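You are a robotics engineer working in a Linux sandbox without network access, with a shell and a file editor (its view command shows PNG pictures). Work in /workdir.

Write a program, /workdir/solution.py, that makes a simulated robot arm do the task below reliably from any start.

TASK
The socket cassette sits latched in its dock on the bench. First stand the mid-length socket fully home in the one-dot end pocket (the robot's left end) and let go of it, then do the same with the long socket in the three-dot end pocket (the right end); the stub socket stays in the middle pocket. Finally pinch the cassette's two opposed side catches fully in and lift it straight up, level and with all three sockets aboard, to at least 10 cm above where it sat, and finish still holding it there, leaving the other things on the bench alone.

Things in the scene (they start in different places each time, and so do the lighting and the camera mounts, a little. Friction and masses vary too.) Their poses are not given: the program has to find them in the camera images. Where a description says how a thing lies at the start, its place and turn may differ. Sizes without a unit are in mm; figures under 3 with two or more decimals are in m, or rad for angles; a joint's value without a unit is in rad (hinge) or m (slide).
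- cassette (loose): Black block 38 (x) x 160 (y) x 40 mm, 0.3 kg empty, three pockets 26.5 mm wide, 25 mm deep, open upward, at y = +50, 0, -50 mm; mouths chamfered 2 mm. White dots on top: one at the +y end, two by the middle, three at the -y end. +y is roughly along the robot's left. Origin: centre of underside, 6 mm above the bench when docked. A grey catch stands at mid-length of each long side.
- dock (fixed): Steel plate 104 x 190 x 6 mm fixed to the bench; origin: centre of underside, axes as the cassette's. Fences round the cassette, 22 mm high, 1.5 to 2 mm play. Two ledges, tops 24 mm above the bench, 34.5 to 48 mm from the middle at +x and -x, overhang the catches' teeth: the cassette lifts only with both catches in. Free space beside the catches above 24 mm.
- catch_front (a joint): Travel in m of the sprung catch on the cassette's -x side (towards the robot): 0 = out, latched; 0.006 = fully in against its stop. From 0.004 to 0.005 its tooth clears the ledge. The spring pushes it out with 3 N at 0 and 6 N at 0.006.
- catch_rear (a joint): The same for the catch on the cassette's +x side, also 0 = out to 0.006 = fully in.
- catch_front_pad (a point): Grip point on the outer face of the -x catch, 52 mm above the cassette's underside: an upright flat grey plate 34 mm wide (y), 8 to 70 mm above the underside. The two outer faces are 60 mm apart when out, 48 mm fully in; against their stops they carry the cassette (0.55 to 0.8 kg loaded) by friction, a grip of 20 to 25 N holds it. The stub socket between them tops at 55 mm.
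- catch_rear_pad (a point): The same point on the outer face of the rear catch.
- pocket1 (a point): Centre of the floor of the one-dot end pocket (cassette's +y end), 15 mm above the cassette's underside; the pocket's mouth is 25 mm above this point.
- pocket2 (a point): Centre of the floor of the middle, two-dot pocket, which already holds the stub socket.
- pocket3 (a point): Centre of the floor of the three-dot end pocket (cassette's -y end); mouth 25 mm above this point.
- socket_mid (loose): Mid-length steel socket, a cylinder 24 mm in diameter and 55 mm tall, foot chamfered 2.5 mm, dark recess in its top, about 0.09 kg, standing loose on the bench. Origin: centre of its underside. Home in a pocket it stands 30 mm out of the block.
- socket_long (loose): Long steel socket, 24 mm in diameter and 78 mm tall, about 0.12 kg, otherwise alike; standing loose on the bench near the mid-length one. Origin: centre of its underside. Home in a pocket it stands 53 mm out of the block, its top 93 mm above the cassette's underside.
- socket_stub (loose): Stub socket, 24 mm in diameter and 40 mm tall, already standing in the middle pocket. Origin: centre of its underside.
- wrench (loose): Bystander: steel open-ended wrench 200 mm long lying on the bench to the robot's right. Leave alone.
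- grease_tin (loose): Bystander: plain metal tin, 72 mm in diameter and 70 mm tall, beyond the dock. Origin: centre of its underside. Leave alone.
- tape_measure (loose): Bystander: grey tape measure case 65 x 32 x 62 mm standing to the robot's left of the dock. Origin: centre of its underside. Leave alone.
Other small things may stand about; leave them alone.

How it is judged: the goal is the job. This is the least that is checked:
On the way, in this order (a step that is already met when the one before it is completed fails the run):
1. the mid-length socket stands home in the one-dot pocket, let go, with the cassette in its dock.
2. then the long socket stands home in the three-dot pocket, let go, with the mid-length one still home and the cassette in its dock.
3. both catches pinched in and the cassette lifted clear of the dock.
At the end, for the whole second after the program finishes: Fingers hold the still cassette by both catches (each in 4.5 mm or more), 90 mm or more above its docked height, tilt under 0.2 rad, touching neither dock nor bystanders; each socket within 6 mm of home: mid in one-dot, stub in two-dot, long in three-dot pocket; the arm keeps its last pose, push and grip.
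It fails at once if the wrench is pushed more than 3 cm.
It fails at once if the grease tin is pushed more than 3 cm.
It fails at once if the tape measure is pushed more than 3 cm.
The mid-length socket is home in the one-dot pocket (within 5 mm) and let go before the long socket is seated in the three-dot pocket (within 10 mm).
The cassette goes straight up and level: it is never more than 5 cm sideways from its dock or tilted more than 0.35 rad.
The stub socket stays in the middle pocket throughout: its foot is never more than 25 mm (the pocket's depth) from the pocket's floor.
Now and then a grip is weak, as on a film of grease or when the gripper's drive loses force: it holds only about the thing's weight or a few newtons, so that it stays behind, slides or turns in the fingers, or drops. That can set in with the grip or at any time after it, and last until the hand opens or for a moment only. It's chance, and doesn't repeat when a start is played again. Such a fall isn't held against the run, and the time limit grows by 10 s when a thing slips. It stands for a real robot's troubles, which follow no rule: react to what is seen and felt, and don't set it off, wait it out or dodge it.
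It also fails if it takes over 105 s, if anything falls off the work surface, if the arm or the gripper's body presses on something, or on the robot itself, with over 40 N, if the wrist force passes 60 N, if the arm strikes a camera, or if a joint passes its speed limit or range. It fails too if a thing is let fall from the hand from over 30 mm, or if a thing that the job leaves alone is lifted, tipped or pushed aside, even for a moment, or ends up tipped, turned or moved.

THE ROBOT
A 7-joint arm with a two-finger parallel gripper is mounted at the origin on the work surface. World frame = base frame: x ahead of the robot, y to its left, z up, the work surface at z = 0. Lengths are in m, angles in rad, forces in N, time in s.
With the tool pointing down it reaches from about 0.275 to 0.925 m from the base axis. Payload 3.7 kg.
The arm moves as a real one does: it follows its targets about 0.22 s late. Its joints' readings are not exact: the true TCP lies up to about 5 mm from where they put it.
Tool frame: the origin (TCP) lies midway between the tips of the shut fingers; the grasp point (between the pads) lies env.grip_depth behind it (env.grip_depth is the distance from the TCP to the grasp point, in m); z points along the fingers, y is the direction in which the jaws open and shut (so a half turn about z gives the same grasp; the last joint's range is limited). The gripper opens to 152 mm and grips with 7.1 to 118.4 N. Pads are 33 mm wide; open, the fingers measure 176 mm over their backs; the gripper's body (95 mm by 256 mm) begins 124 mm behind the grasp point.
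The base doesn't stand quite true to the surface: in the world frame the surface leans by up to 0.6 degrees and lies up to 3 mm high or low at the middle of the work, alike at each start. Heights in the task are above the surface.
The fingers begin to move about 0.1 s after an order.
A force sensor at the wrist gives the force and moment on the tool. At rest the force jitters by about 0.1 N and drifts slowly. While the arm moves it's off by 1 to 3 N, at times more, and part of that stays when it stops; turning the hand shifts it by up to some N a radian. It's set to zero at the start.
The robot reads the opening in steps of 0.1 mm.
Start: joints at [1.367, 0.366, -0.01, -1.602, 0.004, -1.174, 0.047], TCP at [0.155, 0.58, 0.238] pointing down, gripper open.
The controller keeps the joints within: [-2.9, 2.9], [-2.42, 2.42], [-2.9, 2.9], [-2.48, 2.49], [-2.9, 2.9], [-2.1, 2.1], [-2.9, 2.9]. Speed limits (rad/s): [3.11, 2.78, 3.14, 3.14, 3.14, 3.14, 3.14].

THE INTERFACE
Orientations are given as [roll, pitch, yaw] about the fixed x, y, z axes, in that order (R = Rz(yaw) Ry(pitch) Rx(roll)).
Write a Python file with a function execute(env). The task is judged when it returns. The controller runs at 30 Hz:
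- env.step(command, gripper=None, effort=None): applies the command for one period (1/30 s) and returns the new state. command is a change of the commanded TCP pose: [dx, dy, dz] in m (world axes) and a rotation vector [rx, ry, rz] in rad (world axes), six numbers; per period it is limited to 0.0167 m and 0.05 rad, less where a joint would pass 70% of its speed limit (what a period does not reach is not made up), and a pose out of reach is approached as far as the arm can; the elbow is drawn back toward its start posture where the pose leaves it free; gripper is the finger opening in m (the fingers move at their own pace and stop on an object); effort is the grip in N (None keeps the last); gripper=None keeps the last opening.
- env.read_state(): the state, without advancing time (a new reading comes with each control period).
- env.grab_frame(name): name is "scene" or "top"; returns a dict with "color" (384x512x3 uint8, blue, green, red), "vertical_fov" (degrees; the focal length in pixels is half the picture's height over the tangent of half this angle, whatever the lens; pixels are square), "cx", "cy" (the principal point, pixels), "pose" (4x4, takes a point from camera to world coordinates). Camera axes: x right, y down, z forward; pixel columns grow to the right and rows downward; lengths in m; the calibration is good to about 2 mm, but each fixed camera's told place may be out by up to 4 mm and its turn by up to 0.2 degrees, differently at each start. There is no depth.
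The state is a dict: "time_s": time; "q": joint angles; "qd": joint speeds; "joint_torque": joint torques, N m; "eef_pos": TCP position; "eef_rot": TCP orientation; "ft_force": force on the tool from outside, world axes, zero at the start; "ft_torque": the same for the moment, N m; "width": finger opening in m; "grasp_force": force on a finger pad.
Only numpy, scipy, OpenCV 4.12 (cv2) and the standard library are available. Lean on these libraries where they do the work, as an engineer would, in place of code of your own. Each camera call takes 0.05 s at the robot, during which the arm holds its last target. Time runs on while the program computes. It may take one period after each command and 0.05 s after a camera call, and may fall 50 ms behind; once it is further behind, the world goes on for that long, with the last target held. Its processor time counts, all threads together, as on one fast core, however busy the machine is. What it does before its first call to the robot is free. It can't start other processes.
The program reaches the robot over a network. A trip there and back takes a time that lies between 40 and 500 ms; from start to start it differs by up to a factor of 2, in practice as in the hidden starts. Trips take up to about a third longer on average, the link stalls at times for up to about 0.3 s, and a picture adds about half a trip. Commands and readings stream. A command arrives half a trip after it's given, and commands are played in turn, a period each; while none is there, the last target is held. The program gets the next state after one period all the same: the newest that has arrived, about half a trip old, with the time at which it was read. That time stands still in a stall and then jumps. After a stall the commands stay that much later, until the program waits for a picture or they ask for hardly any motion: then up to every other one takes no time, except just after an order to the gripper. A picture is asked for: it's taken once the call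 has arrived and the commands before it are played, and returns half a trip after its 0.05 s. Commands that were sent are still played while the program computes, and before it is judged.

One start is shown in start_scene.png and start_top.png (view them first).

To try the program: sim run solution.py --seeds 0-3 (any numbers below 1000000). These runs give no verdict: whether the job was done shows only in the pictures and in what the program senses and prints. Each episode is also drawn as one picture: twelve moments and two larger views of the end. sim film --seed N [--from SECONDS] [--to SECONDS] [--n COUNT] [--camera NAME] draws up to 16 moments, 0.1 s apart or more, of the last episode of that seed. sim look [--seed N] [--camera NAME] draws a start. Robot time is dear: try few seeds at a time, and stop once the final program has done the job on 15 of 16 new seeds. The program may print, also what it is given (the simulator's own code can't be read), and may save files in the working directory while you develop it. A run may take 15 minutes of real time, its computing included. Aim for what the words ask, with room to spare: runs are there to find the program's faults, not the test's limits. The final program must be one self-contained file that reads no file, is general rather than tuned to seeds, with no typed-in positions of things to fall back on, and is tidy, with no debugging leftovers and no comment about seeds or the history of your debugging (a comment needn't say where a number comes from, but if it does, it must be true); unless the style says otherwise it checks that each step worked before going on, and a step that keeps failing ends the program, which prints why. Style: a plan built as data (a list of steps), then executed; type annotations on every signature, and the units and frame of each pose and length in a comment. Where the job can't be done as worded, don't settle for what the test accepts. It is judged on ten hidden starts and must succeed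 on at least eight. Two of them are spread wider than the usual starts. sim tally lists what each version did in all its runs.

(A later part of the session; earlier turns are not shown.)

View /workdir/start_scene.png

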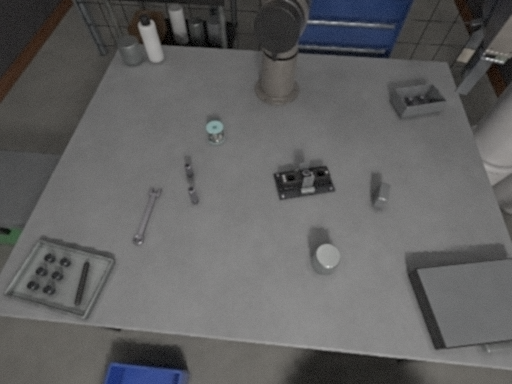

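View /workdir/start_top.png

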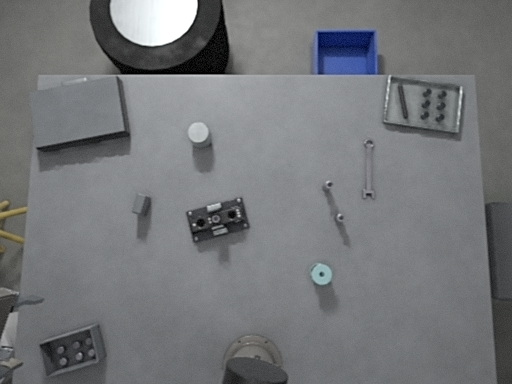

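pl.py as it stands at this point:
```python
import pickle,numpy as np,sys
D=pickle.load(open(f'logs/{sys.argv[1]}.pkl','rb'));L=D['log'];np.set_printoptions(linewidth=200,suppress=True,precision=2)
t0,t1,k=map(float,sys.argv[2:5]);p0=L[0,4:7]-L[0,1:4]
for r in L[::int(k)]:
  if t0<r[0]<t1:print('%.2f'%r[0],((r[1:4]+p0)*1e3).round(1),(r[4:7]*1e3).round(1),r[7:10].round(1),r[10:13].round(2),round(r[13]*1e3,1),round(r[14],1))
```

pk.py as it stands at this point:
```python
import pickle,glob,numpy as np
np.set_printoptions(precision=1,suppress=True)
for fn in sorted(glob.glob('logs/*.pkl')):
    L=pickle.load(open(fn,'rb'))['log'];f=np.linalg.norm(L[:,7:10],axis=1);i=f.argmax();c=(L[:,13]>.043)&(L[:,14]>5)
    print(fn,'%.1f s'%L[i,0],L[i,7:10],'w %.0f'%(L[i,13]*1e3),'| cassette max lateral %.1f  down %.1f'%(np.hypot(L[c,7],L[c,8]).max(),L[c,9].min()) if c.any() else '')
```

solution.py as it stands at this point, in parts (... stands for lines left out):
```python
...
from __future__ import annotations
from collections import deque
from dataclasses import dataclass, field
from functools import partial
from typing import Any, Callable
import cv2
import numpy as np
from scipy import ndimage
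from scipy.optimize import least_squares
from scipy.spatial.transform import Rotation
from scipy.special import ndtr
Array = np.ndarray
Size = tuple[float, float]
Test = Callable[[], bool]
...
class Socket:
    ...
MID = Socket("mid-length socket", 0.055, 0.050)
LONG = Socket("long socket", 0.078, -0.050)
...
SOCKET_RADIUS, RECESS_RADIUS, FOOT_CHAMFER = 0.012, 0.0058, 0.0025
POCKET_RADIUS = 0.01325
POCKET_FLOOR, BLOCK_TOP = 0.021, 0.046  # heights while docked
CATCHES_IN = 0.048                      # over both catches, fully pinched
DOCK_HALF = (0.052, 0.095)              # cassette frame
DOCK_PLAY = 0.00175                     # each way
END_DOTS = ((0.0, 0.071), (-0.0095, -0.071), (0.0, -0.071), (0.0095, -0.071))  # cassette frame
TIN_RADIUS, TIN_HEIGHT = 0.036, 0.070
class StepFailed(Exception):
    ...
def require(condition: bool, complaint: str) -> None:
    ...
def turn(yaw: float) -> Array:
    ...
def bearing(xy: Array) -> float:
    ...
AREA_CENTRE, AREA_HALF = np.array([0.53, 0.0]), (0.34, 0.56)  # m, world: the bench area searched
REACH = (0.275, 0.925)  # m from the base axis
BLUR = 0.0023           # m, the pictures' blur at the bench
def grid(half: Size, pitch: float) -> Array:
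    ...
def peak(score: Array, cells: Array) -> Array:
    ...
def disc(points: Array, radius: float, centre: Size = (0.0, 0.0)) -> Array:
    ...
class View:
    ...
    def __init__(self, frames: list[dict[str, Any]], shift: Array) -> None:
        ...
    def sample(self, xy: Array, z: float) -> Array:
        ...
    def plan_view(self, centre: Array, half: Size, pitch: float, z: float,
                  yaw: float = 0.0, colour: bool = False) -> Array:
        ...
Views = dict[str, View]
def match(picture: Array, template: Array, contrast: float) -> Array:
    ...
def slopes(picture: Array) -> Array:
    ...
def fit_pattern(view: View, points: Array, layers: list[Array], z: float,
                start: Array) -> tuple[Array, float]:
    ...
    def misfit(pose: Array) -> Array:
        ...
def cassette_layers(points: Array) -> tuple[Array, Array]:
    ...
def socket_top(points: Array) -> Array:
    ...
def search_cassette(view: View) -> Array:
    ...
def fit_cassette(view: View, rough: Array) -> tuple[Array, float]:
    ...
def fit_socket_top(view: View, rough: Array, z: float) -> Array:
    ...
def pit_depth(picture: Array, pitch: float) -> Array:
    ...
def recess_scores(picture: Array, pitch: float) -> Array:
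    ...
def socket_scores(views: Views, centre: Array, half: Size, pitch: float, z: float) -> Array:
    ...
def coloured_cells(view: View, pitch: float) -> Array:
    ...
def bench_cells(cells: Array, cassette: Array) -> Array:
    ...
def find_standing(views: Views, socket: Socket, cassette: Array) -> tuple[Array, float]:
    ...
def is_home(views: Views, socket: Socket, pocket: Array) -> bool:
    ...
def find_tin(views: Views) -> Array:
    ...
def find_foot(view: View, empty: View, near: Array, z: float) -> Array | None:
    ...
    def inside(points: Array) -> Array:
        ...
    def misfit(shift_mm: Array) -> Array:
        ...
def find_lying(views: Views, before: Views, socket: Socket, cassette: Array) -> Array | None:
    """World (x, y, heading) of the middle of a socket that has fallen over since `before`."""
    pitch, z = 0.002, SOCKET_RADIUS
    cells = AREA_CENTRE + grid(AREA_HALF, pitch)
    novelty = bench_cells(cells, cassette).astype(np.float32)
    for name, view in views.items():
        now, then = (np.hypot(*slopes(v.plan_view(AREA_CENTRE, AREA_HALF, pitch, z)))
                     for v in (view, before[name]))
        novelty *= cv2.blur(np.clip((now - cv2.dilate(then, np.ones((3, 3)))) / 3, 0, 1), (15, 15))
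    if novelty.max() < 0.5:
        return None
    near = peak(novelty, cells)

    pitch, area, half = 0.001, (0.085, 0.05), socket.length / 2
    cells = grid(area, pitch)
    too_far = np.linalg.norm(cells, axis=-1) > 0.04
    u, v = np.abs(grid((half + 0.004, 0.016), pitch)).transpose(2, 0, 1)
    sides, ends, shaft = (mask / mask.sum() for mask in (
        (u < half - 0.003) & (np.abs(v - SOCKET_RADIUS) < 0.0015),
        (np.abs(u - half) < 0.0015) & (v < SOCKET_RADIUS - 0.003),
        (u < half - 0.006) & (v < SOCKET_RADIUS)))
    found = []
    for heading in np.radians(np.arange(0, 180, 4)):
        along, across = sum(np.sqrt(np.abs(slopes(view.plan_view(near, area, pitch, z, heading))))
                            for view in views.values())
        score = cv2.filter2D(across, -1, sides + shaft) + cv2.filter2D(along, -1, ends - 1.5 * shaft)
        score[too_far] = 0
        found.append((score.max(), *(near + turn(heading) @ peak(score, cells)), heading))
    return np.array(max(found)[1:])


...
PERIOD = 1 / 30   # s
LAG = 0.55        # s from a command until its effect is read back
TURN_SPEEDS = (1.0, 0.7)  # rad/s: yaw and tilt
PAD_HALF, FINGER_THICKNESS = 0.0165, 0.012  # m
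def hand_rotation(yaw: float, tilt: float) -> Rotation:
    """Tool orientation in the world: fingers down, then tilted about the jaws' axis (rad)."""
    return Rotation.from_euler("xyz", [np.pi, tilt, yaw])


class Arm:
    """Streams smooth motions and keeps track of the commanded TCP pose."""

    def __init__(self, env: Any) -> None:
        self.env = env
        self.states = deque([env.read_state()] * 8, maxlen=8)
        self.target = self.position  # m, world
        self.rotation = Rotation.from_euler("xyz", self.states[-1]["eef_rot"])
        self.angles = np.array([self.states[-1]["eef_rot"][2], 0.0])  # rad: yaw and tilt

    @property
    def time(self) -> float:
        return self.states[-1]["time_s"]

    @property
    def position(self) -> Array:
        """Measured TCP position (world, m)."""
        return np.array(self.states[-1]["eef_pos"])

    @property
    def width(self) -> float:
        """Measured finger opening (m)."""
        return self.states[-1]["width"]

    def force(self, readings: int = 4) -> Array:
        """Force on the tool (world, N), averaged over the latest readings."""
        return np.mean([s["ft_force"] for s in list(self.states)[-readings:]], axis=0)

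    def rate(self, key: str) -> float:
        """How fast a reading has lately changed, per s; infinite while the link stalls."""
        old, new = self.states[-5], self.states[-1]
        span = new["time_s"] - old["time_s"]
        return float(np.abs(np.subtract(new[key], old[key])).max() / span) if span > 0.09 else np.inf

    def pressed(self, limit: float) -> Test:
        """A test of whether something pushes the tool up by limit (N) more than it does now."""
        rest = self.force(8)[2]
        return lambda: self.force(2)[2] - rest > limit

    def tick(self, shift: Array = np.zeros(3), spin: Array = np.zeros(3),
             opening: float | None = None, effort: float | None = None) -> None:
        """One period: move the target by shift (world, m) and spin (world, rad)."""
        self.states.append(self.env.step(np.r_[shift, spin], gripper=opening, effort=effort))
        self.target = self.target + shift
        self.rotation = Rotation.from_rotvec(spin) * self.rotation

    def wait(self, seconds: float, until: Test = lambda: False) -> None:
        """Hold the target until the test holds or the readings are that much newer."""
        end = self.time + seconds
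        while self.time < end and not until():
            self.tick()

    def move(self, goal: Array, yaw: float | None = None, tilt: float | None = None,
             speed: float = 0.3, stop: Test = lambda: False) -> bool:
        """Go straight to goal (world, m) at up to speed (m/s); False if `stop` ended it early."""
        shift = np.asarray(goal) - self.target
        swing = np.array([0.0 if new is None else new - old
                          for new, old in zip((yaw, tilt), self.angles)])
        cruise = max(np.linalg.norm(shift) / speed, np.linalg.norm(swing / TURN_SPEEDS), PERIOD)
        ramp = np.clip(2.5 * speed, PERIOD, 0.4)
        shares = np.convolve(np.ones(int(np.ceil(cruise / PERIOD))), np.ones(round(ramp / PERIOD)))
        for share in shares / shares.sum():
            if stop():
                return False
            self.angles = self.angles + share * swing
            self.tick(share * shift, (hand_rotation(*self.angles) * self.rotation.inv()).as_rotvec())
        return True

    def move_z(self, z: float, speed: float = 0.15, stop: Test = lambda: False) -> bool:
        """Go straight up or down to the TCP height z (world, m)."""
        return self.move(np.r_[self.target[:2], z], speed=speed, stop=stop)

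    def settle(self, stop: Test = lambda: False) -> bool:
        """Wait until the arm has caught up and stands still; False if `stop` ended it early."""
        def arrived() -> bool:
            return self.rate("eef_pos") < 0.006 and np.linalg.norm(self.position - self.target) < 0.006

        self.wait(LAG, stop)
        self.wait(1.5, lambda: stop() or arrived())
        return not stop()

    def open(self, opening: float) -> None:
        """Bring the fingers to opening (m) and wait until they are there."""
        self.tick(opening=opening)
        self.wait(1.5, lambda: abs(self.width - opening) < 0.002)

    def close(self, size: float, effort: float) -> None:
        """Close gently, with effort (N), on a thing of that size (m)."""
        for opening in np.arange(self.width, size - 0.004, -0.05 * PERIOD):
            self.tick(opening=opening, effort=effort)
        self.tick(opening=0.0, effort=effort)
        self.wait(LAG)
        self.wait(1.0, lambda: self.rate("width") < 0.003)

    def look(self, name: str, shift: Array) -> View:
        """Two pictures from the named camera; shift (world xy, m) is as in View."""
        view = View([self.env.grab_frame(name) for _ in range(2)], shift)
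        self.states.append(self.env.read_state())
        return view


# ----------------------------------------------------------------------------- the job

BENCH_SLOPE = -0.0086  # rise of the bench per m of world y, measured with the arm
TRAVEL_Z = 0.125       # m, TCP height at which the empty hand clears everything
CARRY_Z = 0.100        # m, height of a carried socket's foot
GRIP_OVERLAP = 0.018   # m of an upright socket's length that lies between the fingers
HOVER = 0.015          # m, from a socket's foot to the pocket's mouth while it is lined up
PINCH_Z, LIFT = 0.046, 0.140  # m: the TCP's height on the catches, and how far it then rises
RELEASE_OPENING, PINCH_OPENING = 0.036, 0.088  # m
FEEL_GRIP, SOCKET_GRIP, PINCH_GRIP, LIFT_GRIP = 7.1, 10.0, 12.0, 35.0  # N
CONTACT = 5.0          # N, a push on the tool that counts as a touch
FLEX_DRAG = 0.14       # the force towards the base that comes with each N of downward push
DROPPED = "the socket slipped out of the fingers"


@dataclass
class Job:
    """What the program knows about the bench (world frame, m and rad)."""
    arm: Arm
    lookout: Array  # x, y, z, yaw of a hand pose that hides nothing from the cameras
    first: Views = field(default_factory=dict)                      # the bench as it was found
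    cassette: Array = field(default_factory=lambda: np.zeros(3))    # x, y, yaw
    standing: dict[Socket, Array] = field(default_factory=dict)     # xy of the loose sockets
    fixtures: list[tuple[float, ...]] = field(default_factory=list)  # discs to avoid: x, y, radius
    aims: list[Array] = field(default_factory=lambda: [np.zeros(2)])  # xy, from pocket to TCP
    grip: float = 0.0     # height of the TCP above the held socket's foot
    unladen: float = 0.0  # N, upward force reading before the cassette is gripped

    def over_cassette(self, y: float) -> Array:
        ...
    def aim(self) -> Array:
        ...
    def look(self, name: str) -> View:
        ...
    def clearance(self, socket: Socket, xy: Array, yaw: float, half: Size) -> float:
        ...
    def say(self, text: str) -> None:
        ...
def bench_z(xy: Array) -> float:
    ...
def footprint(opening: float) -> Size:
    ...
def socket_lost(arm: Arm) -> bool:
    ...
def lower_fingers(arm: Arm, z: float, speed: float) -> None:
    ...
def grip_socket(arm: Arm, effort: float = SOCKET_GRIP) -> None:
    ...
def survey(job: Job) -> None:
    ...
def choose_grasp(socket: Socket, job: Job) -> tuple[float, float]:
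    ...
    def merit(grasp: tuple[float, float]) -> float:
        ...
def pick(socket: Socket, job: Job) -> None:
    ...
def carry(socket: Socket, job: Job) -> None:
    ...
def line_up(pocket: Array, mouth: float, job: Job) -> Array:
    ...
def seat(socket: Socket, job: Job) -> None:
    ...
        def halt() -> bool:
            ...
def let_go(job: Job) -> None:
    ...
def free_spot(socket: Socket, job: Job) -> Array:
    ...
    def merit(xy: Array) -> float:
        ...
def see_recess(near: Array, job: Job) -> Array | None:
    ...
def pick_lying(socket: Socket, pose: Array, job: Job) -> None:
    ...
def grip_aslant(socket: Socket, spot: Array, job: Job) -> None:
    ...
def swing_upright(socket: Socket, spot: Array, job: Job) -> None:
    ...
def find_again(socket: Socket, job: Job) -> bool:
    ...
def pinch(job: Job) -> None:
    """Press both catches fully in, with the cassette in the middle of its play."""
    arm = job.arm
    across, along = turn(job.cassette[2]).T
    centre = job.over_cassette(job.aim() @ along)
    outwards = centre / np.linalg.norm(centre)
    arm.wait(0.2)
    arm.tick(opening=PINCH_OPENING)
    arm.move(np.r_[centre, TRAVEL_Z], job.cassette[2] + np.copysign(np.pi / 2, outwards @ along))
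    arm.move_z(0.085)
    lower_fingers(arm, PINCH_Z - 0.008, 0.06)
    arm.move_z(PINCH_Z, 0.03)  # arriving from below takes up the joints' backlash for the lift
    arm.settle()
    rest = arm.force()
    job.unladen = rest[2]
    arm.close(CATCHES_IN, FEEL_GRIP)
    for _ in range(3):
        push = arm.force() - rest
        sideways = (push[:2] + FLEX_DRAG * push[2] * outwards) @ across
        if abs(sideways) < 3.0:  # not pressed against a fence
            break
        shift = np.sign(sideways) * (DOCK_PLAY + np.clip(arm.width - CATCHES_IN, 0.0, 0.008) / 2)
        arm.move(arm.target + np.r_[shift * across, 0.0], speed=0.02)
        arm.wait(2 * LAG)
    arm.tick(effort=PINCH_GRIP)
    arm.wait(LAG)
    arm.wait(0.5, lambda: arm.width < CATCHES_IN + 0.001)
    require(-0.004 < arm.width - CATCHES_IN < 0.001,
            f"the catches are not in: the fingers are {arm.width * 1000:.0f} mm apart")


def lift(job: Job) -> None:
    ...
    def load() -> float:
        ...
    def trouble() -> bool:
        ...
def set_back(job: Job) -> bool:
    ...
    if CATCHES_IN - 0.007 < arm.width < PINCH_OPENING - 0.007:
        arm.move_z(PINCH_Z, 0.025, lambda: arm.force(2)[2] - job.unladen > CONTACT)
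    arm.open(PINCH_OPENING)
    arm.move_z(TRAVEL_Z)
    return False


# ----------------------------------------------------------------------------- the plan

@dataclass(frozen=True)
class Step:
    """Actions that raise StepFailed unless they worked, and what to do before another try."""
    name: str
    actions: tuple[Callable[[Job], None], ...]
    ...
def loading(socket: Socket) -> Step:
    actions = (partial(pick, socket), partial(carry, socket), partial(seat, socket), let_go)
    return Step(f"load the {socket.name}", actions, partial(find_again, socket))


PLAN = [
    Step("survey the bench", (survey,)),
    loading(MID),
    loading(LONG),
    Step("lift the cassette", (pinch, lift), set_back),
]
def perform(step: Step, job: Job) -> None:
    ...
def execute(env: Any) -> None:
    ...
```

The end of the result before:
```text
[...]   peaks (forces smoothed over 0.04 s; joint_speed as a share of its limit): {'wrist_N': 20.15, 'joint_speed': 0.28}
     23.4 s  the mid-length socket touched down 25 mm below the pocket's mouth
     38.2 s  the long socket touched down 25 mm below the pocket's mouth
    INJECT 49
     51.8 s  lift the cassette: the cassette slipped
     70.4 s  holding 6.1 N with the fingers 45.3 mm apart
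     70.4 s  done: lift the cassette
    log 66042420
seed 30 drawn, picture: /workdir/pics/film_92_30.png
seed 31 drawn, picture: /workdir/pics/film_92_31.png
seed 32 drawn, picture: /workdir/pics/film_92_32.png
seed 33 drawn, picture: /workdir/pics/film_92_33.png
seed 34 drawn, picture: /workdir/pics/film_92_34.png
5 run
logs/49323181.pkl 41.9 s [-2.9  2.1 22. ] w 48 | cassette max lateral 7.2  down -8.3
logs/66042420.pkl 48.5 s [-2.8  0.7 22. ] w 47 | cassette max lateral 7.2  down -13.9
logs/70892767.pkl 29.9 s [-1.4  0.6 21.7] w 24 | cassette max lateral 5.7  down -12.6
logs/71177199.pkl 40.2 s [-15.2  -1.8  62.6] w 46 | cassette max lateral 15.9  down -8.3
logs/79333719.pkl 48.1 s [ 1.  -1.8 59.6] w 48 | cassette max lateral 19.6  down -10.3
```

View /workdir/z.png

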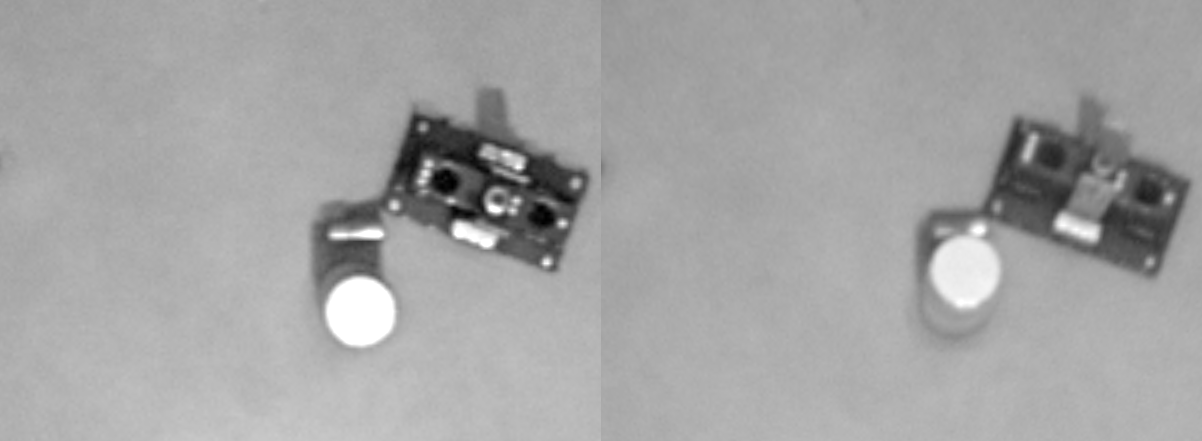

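```bash
cd /workdir; python3 pl.py 79333719 41 59 6; sim film --seed 32 --from 41 --to 58 --n 8
```

View /workdir/pics/film_92_32.png

```text
41.08 [651.3 114.1 104. ] [651.4 114.   65.9] [ 8.8 -1.4 -8.9] [-0.42 -2.86  0.23] 45.2 34.8
41.27 [651.3 114.1 119.6] [646.6 114.1  68.2] [ 0.4 -0.3 -8.4] [-0.01 -0.06 -0.03] 45.1 34.4
41.48 [651.3 114.1 135.2] [649.7 114.8  84.2] [ 0.8  0.5 -6.7] [ 0.  -0.1  0. ] 45.1 34.3
41.67 [651.3 114.1 150.8] [651.4 114.3 101.5] [ 0.7 -0.2 -6.9] [-0.05 -0.07 -0.01] 45.1 34.4
41.88 [651.3 114.1 166.5] [651.3 114.5 117.7] [-0.  -0.3 -7.4] [-0.06 -0.05  0.01] 45.1 34.4
42.08 [651.3 114.1 181.7] [651.4 114.3 133.4] [ 0.1  0.3 -7.1] [ 0.01 -0.02 -0.  ] 45.1 34.4
42.27 [651.3 114.1 183.5] [651.4 114.1 148.4] [-0.4  0.1 -7. ] [-0.    0.05 -0.01] 52.8 4.7
42.48 [651.3 114.1 178.5] [651.4 113.9 164.7] [ 0.8 -0.1 -7. ] [ 0.06  0.01 -0.02] 45.0 34.9
42.66 [651.3 114.1 173.5] [651.5 113.7 178.5] [ 0.  -0.8 -6.7] [-0.13 -0.03 -0.  ] 45.0 34.9
42.88 [651.3 114.1 168.5] [651.7 115.5 183.9] [ 0.  -0.2 -7.6] [ 0.02  0.03 -0.01] 45.0 34.9
43.08 [651.3 114.1 163.5] [651.7 115.5 183.9] [-1.  -0.6 -7.1] [-0.03  0.21  0.01] 45.0 34.9
43.27 [651.3 114.1 158.6] [654.7 116.9 181.9] [ 0.5  0.2 -6.8] [ 0.05 -0.04  0.  ] 45.0 34.9
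43.48 [651.3 114.1 153.6] [652.2 116.4 172.2] [ 0.2  0.1 -7.5] [-0.02  0.    0.  ] 45.0 34.9
43.67 [651.3 114.1 148.6] [651.6 116.4 165.6] [ 0.3 -0.3 -7.4] [-0.   -0.02 -0.01] 45.0 34.9
43.88 [651.3 114.1 143.6] [651.6 115.7 159.9] [ 0.4 -0.6 -7.5] [-0.02 -0.06 -0.01] 45.0 34.9
44.06 [651.3 114.1 138.6] [651.7 113.9 155.6] [ 0.5 -0.3 -7.3] [-0.   -0.03  0.  ] 45.0 34.9
44.27 [651.3 114.1 133.6] [651.6 113.7 150.1] [-0.  -0.  -7.3] [-0.01 -0.05 -0.  ] 45.0 34.9
44.48 [651.3 114.1 128.7] [651.7 113.1 145.1] [-0.3 -0.2 -6.9] [ 0.   -0.04 -0.01] 45.0 34.9
44.67 [651.3 114.1 123.7] [651.8 112.6 140.4] [ 0.1 -0.4 -7. ] [-0.01 -0.03 -0.  ] 45.0 34.9
44.88 [651.3 114.1 118.7] [651.7 113.2 135.2] [ 0.6 -0.2 -7.7] [ 0.02 -0.03 -0.  ] 45.0 34.9
45.08 [651.3 114.1 113.7] [651.6 114.3 130.2] [ 0.4  0.1 -7.7] [ 0.03 -0.04 -0.  ] 45.0 34.9
45.27 [651.3 114.1 108.7] [651.4 114.9 125.2] [ 0.3 -0.3 -7.5] [ 0.02 -0.04 -0.02] 45.0 34.9
45.48 [651.3 114.1 103.7] [651.5 114.7 120.2] [ 0.6  0.1 -7.7] [ 0.01 -0.03  0.  ] 45.0 34.9
45.67 [651.3 114.1  98.7] [651.5 114.6 115.5] [ 0.4  0.2 -6.8] [-0.01 -0.04 -0.01] 45.0 34.9
45.88 [651.3 114.1  93.8] [651.5 114.4 110.1] [-0.  -0.3 -7. ] [ 0.01 -0.04 -0.01] 45.0 34.9
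46.08 [651.3 114.1  88.8] [651.5 114.4 105.3] [ 0.3 -0.8 -7. ] [ 0.02 -0.03 -0.  ] 45.0 34.9
46.27 [651.3 114.1  83.8] [651.4 114.8 100.3] [-0.5 -0.4 -7. ] [ 0.04 -0.02  0.  ] 45.0 34.9
46.48 [651.3 114.1  78.8] [651.4 114.7  95.3] [ 0.4  0.  -7.7] [-0.   -0.03 -0.  ] 45.0 34.9
46.67 [651.3 114.1  73.8] [651.5 114.6  90.5] [ 0.1 -0.4 -7.3] [-0.01 -0.04 -0.  ] 45.0 34.9
46.88 [651.3 114.1  68.8] [651.5 114.5  85.3] [ 0.2  0.4 -7.1] [ 0.01 -0.04 -0.01] 45.0 34.9
47.08 [651.3 114.1  63.9] [651.5 114.4  80.4] [ 0.3 -0.2 -7.4] [-0.01 -0.03 -0.01] 45.0 34.9
47.27 [651.3 114.1  58.9] [651.6 114.4  75.6] [ 0.4 -0.  -7.6] [ 0.01 -0.04  0.  ] 45.0 34.9
47.48 [651.3 114.1  53.9] [651.4 114.8  70.1] [ 0.1 -0.2 -7.6] [-0.01 -0.04  0.  ] 45.0 34.9
47.67 [651.3 114.1  48.9] [651.8 114.7  66.3] [-1.4  1.8 24.2] [ 0.06  1.26 -0.06] 45.5 35.3
47.88 [651.3 114.1  48.9] [653.  114.6  65.1] [-3.8  0.4 43.7] [ 0.08  2.69 -0.05] 45.9 36.0
48.08 [651.3 114.1  48.9] [656.5 114.2  61.8] [ 1.2 -1.4 48.9] [-0.35  0.71 -0.03] 47.4 37.4
48.27 [651.3 114.1  48.9] [658.3 114.1  56.6] [ 6.1 -0.8  9.3] [-0.43 -1.51 -0.03] 58.1 5.8
48.48 [651.3 114.1  48.9] [653.2 113.1  50.3] [ 3.   0.7 -0.8] [ 0.21 -0.63  0.05] 86.9 1.2
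48.67 [651.3 114.1  58. ] [652.9 113.2  50. ] [ 3.1  0.2 -0.4] [ 0.13 -0.77  0.03] 88.0 1.4
48.88 [651.3 114.1  82.2] [652.8 113.3  50. ] [ 3.8 -0.6  0.1] [-0.08 -0.86  0.01] 88.1 1.6
49.08 [651.3 114.1 109.4] [651.2 113.8  50. ] [5.3 0.1 1.9] [ 0.04 -1.41  0.05] 88.1 2.5
49.27 [651.3 114.1 123.7] [644.3 112.6  57. ] [3.8 2.  0.3] [ 0.29 -0.66  0.02] 88.1 0.3
49.48 [651.3 114.1 125. ] [646.1 113.   86.3] [ 0.3  0.9 -0.3] [-0.05 -0.1  -0.  ] 88.0 0.0
49.67 [651.3 114.1 125. ] [650.3 116.1 114. ] [1.3 0.6 1.7] [-0.   -0.04 -0.01] 88.0 0.0
49.88 [651.3 114.1 125. ] [650.7 116.9 123.5] [-0.2 -0.5  0.4] [-0.01 -0.03 -0.  ] 88.0 0.0
50.07 [651.3 114.1 122.6] [650.5 117.1 124.6] [ 0.6 -0.3 -0.4] [-0.01 -0.03 -0.  ] 88.0 0.0
50.26 [651.3 114.1 106.8] [650.7 117.3 125.2] [0.4 0.  0.2] [ 0.04 -0.01 -0.01] 88.0 0.0
50.47 [651.3 114.1  89. ] [651.1 115.8 125.2] [-1.1 -0.6 -0.7] [-0.07  0.15 -0.  ] 88.0 0.0
50.67 [651.3 114.1  83.5] [656.3 116.8 115.4] [ 1.2 -0.3  1.5] [-0.02 -0.03 -0.01] 88.0 0.0
50.88 [651.3 114.1  72.3] [652.  116.   93.5] [-0.9 -0.9 -1. ] [-0.02 -0.   -0.01] 88.0 0.0
51.08 [651.3 114.1  60.5] [651.9 115.5  84.5] [ 0.1 -0.8  0.2] [-0.07 -0.03 -0.01] 88.0 0.0
51.26 [651.3 114.1  48.8] [651.9 115.6  75. ] [-0.1  0.2 -0.4] [-0.   -0.01  0.  ] 88.0 0.0
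51.48 [651.3 114.1  49.1] [661.1 113.9  67.5] [ 9.1 -2.  43.6] [-1.04 -4.8   0.02] 88.1 21.9
51.67 [651.3 114.1  68.4] [654.6 112.5  52.6] [3.8 4.7 7.4] [ 1.35 -1.39  0.25] 88.1 5.9
51.88 [651.3 114.1  96.7] [655.5 112.7  49.9] [4.5 2.9 6.1] [ 0.78 -1.27  0.16] 88.1 4.7
52.08 [651.3 114.1 118.6] [649.8 111.2  57.7] [ 4.2  1.  -0.3] [ 0.27 -1.15  0.08] 88.1 2.0
52.28 [651.3 114.1 125. ] [648.2 110.6  88.8] [ 0.  -0.8 -0. ] [ 0.01 -0.06 -0.01] 88.0 0.0
52.46 [651.3 114.1 125. ] [651.7 111.2 113.7] [ 1.2 -1.   0.8] [-0.02 -0.04 -0.01] 88.0 0.0
52.68 [651.3 114.1 125. ] [651.6 112.  124.1] [ 0.1 -1.1 -0.2] [-0.08 -0.03 -0.01] 88.0 0.0
52.88 [651.3 114.1 125. ] [651.2 114.  124.8] [ 0.1 -0.1  0.1] [-0.01 -0.03 -0.01] 88.0 0.0
53.08 [651.3 114.1 125. ] [651.3 114.5 125.4] [ 0.2 -0.2 -0.2] [-0.01 -0.02 -0.01] 88.0 0.0
53.27 [651.3 114.1 125. ] [651.4 114.7 125.6] [ 0.2 -0.2 -0.1] [-0.01 -0.02 -0.01] 88.0 0.0
53.48 [651.3 114.1 115.5] [651.4 114.8 125.7] [ 0.6 -0.3 -0.1] [-0.01 -0.01 -0.01] 88.0 0.0
53.68 [651.3 114.1  94.5] [651.4 114.9 125.7] [ 0.3 -0.4  0.1] [-0.02 -0.02 -0.  ] 88.0 0.0
53.88 [651.3 114.1  85. ] [656.8 116.1 124.3] [2.  0.1 2. ] [ 0.01 -0.13 -0.02] 88.0 0.0
54.07 [651.3 114.1  76.2] [653.9 115.6 102.6] [-0.5 -0.2 -1.2] [-0.02  0.01 -0.01] 88.0 0.0
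54.27 [651.3 114.1  64.4] [651.8 115.3  87.2] [ 0.8 -0.9  1.2] [-0.12 -0.05  0.01] 88.0 0.0
54.48 [651.3 114.1  52.7] [651.9 115.8  77.9] [ 0.3 -0.2  0.9] [-0.01 -0.02 -0.01] 88.0 0.0
54.67 [651.3 114.1  40.9] [651.6 115.1  66.5] [ 0.9 -0.5  0.1] [-0.03 -0.02 -0.01] 88.0 0.0
54.88 [651.3 114.1  38. ] [653.2 113.6  55. ] [ 5.9 -1.5 10.5] [-0.38 -1.55  0.02] 88.0 5.9
55.08 [651.3 114.1  47.2] [656.1 113.4  44.7] [ 9.8 -2.1  3.3] [-0.57 -2.91  0.04] 88.1 5.2
55.27 [651.3 114.1  71.8] [657.1 113.3  41.1] [10.9 -1.7  3. ] [-0.58 -3.12  0.05] 88.1 5.5
55.48 [651.3 114.1 100.8] [656.5 113.2  41.8] [19.1 -1.2  2.5] [-0.29 -5.44  0.17] 88.2 9.2
55.67 [651.3 114.1 120.6] [647.6 111.2  59.6] [-1.3 -1.7  0.1] [-0.22  0.11 -0.02] 88.1 0.0
55.88 [651.3 114.1 125. ] [648.4 111.2  91.8] [0.9 1.2 0.8] [-0.01 -0.06 -0.01] 88.0 0.0
56.08 [651.3 114.1 125. ] [651.5 111.8 117.3] [ 0.3 -0.1  1.4] [ 0.01 -0.02 -0.01] 88.0 0.0
56.27 [651.3 114.1 125. ] [651.3 113.6 124. ] [ 0.4 -0.2  0.3] [-0.   -0.03 -0.  ] 88.0 0.0
56.48 [651.3 114.1 125. ] [651.1 114.6 124.8] [ 0.2 -0.5  0.2] [-0.02 -0.01 -0.02] 88.0 0.0
56.67 [651.3 114.1 125. ] [651.2 114.9 125.4] [ 0.2 -0.4  0. ] [-0.01 -0.03 -0.01] 88.0 0.0
56.88 [651.3 114.1 124.6] [651.3 115.1 125.6] [ 0.4 -0.4  0.2] [-0.02 -0.02 -0.01] 88.0 0.0
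57.08 [651.3 114.1 113.7] [651.3 115.2 125.6] [ 0.2 -0.1 -0.3] [-0.02 -0.02 -0.01] 88.0 0.0
57.27 [651.3 114.1  93.5] [651.3 115.2 125.6] [ 0.1 -0.4  0.1] [-0.02 -0.02 -0.01] 88.0 0.0
57.47 [651.3 114.1  85. ] [657.  116.5 123.6] [1.2 0.6 2. ] [ 0.01 -0.13 -0.  ] 88.0 0.0
57.67 [651.3 114.1  76.2] [653.3 115.9 100.6] [ 0.3 -0.  -0.9] [-0.02  0.01 -0.01] 88.0 0.0
57.87 [651.3 114.1  64.4] [651.6 115.6  87.2] [ 0.2 -0.1 -0. ] [-0.02 -0.01 -0.01] 88.0 0.0
58.08 [651.3 114.1  52.7] [652.7 115.9  78.3] [ 0.6 -1.9  5.4] [-0.29 -0.47 -0.02] 88.0 2.5
58.27 [651.3 114.1  49.5] [655.  116.9  68.7] [ 2.6 -1.7 26.5] [-0.58 -2.01  0.01] 88.0 13.0
picture: /workdir/pics/part_2_32.png
```

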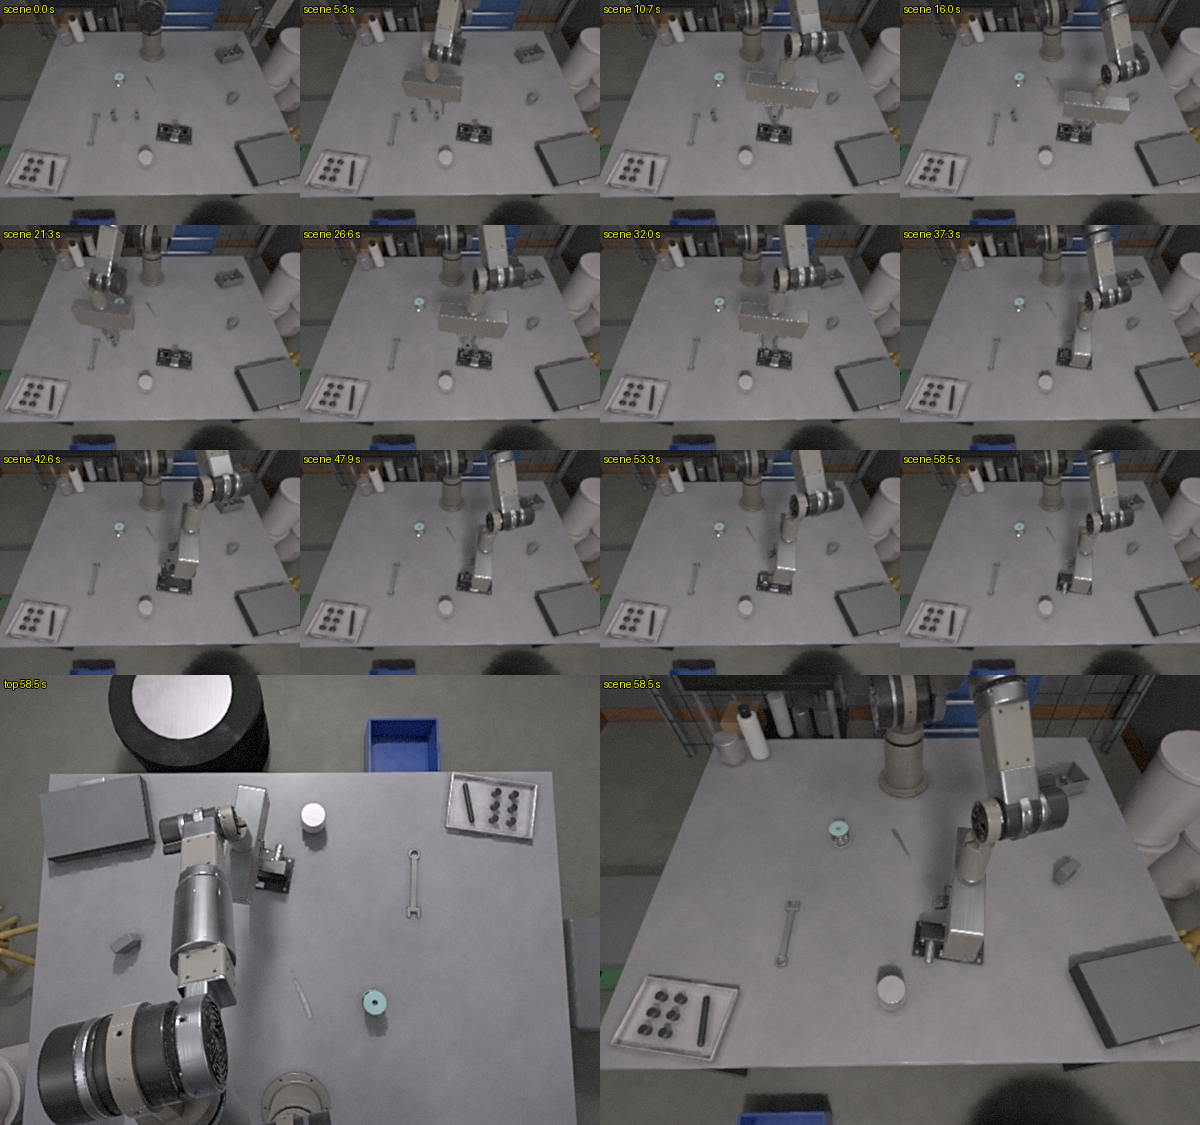

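```bash
cd /workdir; python3 - <<'E'
s=open('solution.py').read()
def rep(a,b):
    global s
    assert s.count(a)==1,a
    s=s.replace(a,b)
rep("novelty.max() < 0.5","novelty.max() < 0.3")
rep("    unladen: float = 0.0  # N, upward force reading before the cassette is gripped\n","    unladen: Array = field(default_factory=lambda: np.zeros(3))  # N, force before the pinch\n")
rep("    rest = arm.force()\n    job.unladen = rest[2]\n","    job.unladen = arm.force()\n")
rep("push = arm.force() - rest\n","push = arm.force() - job.unladen\n")
rep('''    def rate(self''','''    def moment(self) -> Array:
        """Moment on the tool about the wrist sensor (world, N m), averaged over recent readings."""
        return np.mean([s["ft_torque"] for s in self.states], axis=0)

    def rate(self''')
rep("DROPPED = ","SIDE_STIFFNESS = 3000.0  # N/m of the hand against a sideways push\nSENSOR_TO_BASE = 0.325   # m from the wrist sensor down to the held cassette's underside\nDROPPED = ")
i=s.index('def lift(');j=s.index('# ----------------------------------------------------------------------------- the plan')
s=s[:i]+'''def load(job: Job) -> float:
    """How hard (N) the cassette pulls the hand down."""
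    return job.unladen[2] - job.arm.force()[2]


def snagged_or_lost(job: Job) -> bool:
    return load(job) > 25.0 or job.arm.width < CATCHES_IN - 0.007


def check_hold(job: Job) -> None:
    require(not snagged_or_lost(job) and load(job) > 3.0, "the cassette does not hang in the fingers")
    require(job.arm.width < CATCHES_IN + 0.001, "the catches have come out")


def unseat(job: Job) -> None:
    """Raise the pinched cassette a little and move it off any fence that it rubs against."""
    arm = job.arm
    require(arm.move_z(PINCH_Z + 0.011, 0.015, partial(snagged_or_lost, job)),
            "the cassette did not come off the dock")
    arm.tick(effort=LIFT_GRIP)  # only now: on the dock, a firm grip would let forces build up
    arm.settle()
    for _ in range(3):
        check_hold(job)
        rub = (arm.force(8) - job.unladen)[:2]
        size = np.linalg.norm(rub)
        job.say(f"rub {rub.round(1)} {arm.position[2]*1e3:.1f} {load(job):.1f}")
        if size < 2.0:
            break
        shift = rub / size * min(size / SIDE_STIFFNESS + DOCK_PLAY / 2, 0.004)
        arm.move(arm.target + np.r_[shift, 0.0], speed=0.02)
        arm.wait(2 * LAG)


def lift(job: Job) -> None:
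    """Raise the cassette straight up, slowly while it is between the fences, and hold it."""
    arm, trouble = job.arm, partial(snagged_or_lost, job)
    require(arm.move_z(PINCH_Z + 0.028, 0.02, trouble) and arm.move_z(PINCH_Z + LIFT, 0.06, trouble)
            and arm.settle(trouble), "the cassette snagged or slipped")
    arm.wait(0.5)
    check_hold(job)
    job.say(f"holding {load(job):.1f} N with the fingers {arm.width * 1000:.1f} mm apart")


def lower_into_dock(job: Job) -> None:
    """Lower the held cassette with a light grip, stepping off a fence if it lands on one."""
    arm, across = job.arm, turn(job.cassette[2])[:, 0]
    arm.move_z(min(arm.target[2], PINCH_Z + 0.05), 0.08)
    for _ in range(4):
        arm.tick(effort=PINCH_GRIP)
        arm.settle()
        force, moment = arm.force(8), arm.moment()
        arm.move_z(PINCH_Z, 0.015, arm.pressed(CONTACT))
        arm.wait(2 * LAG)
        force, moment = arm.force(8) - force, arm.moment() - moment
        if arm.position[2] < PINCH_Z + 0.006 or force[2] < CONTACT:
            return
        support = (np.array([-moment[1], moment[0]]) - SENSOR_TO_BASE * force[:2]) @ across / force[2]
        job.say(f"support {support*1e3:.1f} {arm.position[2]*1e3:.1f} {force.round(1)}")
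        if abs(support) < 0.01:  # m from the centre line: it stands flat
            return
        arm.move(arm.target + np.r_[-np.sign(support) * 0.003 * across, 0.02], speed=0.05)


def set_back(job: Job) -> bool:
    """After a failed lift, lower the cassette if it is still held, and let go of it."""
    arm = job.arm
    if CATCHES_IN - 0.007 < arm.width < PINCH_OPENING - 0.007 and load(job) > 3.0:
        lower_into_dock(job)
    arm.open(PINCH_OPENING)
    arm.move_z(TRAVEL_Z)
    return False


'''+s[j:]
rep("(pinch, lift)","(pinch, unseat, lift)")
open('solution.py','w').write(s)
E
cat > part_inj2.py <<'E'

# test harness: weaken (mode 0) or drop (mode 1) the cassette grip once during its lift
_step=_Rec.step
def _inj(s,c,gripper=None,effort=None):
    if not hasattr(s,'n'):
        g=np.random.default_rng(int(abs(s.fr[0][2]['pose'][1,3])*1e12)%10**8);s.n=-1;s.when=g.uniform(.065,.18);s.mode=g.integers(2)
    if s.n<0 and len(s.log)>9 and .043<s.log[-1][13]<.047 and s.log[-1][14]>25 and s.log[-1][6]>s.when:
        s.n=0;print('INJECT',s.mode,s.when);gripper=(.052,.066)[s.mode]
    if s.n>=0:s.n+=1
    if s.mode and s.n==12:gripper=0.0
    return _step(s,c,gripper,effort)
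_Rec.step=_inj
E
cat solution.py part_rec.py > dev.py; cat dev.py part_inj2.py > inj3.py; rm logs/*;  sim run inj3.py --seeds 30-35 | grep -v "done: [sl][uo]\|printed\|touched"; python3 pk.py
cat > v8.py <<'E'
import pickle,glob
from solution import *
T=[]
for fn in sorted(glob.glob('logs/*.pkl')):
    D=pickle.load(open(fn,'rb'));L=D['log'];i=D['fr'][-1][0]
    def crop(i,m,p,r=45):
        v=View([f for j,n,f in D['fr'] if j==i and n==m][:2],np.zeros(2));q=v.matrix@np.r_[p,1]
        im=cv2.resize(np.clip(cv2.getRectSubPix(v.grey,(2*r,2*r),tuple(q[:2]/q[2]))*1.4,0,255).astype(np.uint8),(300,300),interpolation=cv2.INTER_CUBIC);cv2.putText(im,fn[5:9],(3,15),0,.6,255,1);return im
    if D['fr'][-2][1]=='top':T.append(np.hstack([crop(i,m,L[-1,4:7]-[0,0,.06]) for m in('top','scene')]))
T+=[T[0]*0]*(-len(T)%3)
cv2.imwrite('z.png',np.vstack([np.hstack(T[i:i+3]) for i in range(0,len(T),3)]))
E
python3 v8.py
```

View /workdir/z.png

```text
seed 30: ran (75.44 s, 0.31 s of it while the program computed)
  peaks (forces smoothed over 0.04 s; joint_speed as a share of its limit): {'wrist_N': 21.79, 'joint_speed': 0.28}
     38.9 s  rub [7.  0.3] 53.8 7.5
     40.3 s  rub [-0.2 -0.2] 57.8 6.4
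    INJECT 0 0.1623291536776261
     44.2 s  lift the cassette: the catches have come out
     50.1 s  support 35.6 53.2 [-12.4  -1.1  23.6]
     53.4 s  support 20.7 60.1 [-8.   1.1 21.4]
     56.8 s  support -19.4 64.5 [ 5.4  0.5 18.8]
     60.5 s  support -26.5 62.7 [ 5.7 -0.1 17.8]
     69.5 s  rub [ 0.1 -0. ] 57.6 6.1
     73.5 s  holding 6.2 N with the fingers 46.3 mm apart
     73.5 s  done: lift the cassette
    log 71177199
seed 31: ran (76.83 s, 0.32 s of it while the program computed)
  peaks (forces smoothed over 0.04 s; joint_speed as a share of its limit): {'wrist_N': 24.55, 'joint_speed': 0.29}
     39.6 s  rub [ 5.4 -0.6] 54.1 6.2
     41.0 s  rub [ 0.  -0.4] 57.9 5.7
    INJECT 0 0.10421642804152645
     45.0 s  lift the cassette: the catches have come out
     50.7 s  support 34.2 56.1 [-9.2  2.2 23.4]
     54.5 s  support -42.1 56.6 [ 7.9  0.5 20.3]
     58.1 s  support 24.4 60.1 [-11.6   1.5  26.7]
     61.8 s  support -32.7 60.3 [ 5.   3.3 15.5]
     70.9 s  rub [ 0.3 -0.1] 57.6 5.5
     74.8 s  holding 5.5 N with the fingers 46.3 mm apart
     74.8 s  done: lift the cassette
    log 70892767
seed 32: ran (81.67 s, 0.4 s of it while the program computed)
  peaks (forces smoothed over 0.04 s; joint_speed as a share of its limit): {'wrist_N': 20.93, 'joint_speed': 0.27}
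      8.8 s  load the mid-length socket: the socket slipped out of the fingers
     53.8 s  rub [ 9.1 -1. ] 51.4 9.6
     55.2 s  rub [-0.1 -0.2] 55.6 7.4
    INJECT 0 0.1560204818713541
     59.1 s  lift the cassette: the catches have come out
     75.7 s  rub [ 1.8 -0.6] 57.4 7.5
     79.6 s  holding 7.5 N with the fingers 45.3 mm apart
     79.6 s  done: lift the cassette
    log 79333719
seed 33: ran (61.88 s, 0.29 s of it while the program computed)
  peaks (forces smoothed over 0.04 s; joint_speed as a share of its limit): {'wrist_N': 22.12, 'joint_speed': 0.29}
     42.6 s  rub [ 6.3 -1.7] 53.9 7.6
     43.9 s  rub [-0.1 -0.1] 57.7 6.5
    INJECT 1 0.08838873305611762
     46.5 s  lift the cassette: the cassette snagged or slipped
     55.5 s  rub [-0.3 -0.3] 57.4 6.3
     59.6 s  holding 6.3 N with the fingers 46.5 mm apart
     59.6 s  done: lift the cassette
    log 49323181
seed 34: ran (66.58 s, 0.31 s of it while the program computed)
  peaks (forces smoothed over 0.04 s; joint_speed as a share of its limit): {'wrist_N': 20.04, 'joint_speed': 0.28}
     44.4 s  rub [6.4 0.8] 53.3 7.7
     45.6 s  rub [-0.4  0. ] 57.6 6.2
    INJECT 1 0.17341027154111896
     49.7 s  lift the cassette: the cassette does not hang in the fingers
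     60.2 s  rub [0.3 0.1] 57.5 6.3
     64.2 s  holding 6.4 N with the fingers 46.3 mm apart
     64.2 s  done: lift the cassette
    log 66042420
seed 35: ran (65.43 s, 0.3 s of it while the program computed)
  peaks (forces smoothed over 0.04 s; joint_speed as a share of its limit): {'wrist_N': 21.39, 'joint_speed': 0.35}
     47.5 s  rub [-0.1 -0.1] 57.5 6.1
    INJECT 1 0.11970281623217063
     50.5 s  lift the cassette: the cassette snagged or slipped
     59.3 s  rub [ 0.2 -0.1] 57.5 5.9
     63.4 s  holding 6.0 N with the fingers 46.6 mm apart
     63.4 s  done: lift the cassette
    log 94226992
seed 30 drawn, picture: /workdir/pics/film_98_30.png
seed 31 drawn, picture: /workdir/pics/film_98_31.png
seed 32 drawn, picture: /workdir/pics/film_98_32.png
seed 33 drawn, picture: /workdir/pics/film_98_33.png
seed 34 drawn, picture: /workdir/pics/film_98_34.png
seed 35 drawn, picture: /workdir/pics/film_98_35.png
6 run
logs/49323181.pkl 16.7 s [-1.8  1.1 22. ] w 24 | cassette max lateral 7.1  down -9.2
logs/66042420.pkl 42.7 s [-3.4  0.9 21.9] w 47 | cassette max lateral 7.6  down -8.7
logs/70892767.pkl 57.7 s [-11.5   1.3  22.1] w 52 | cassette max lateral 14.9  down -7.6
logs/71177199.pkl 49.9 s [-12.6  -0.8  17.9] w 54 | cassette max lateral 12.6  down -8.0
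logs/79333719.pkl 44.0 s [-1.9 -2.  20.9] w 24 | cassette max lateral 9.9  down -15.2
logs/94226992.pkl 45.8 s [-5.3  0.4 21.9] w 49 | cassette max lateral 6.9  down -7.4
```

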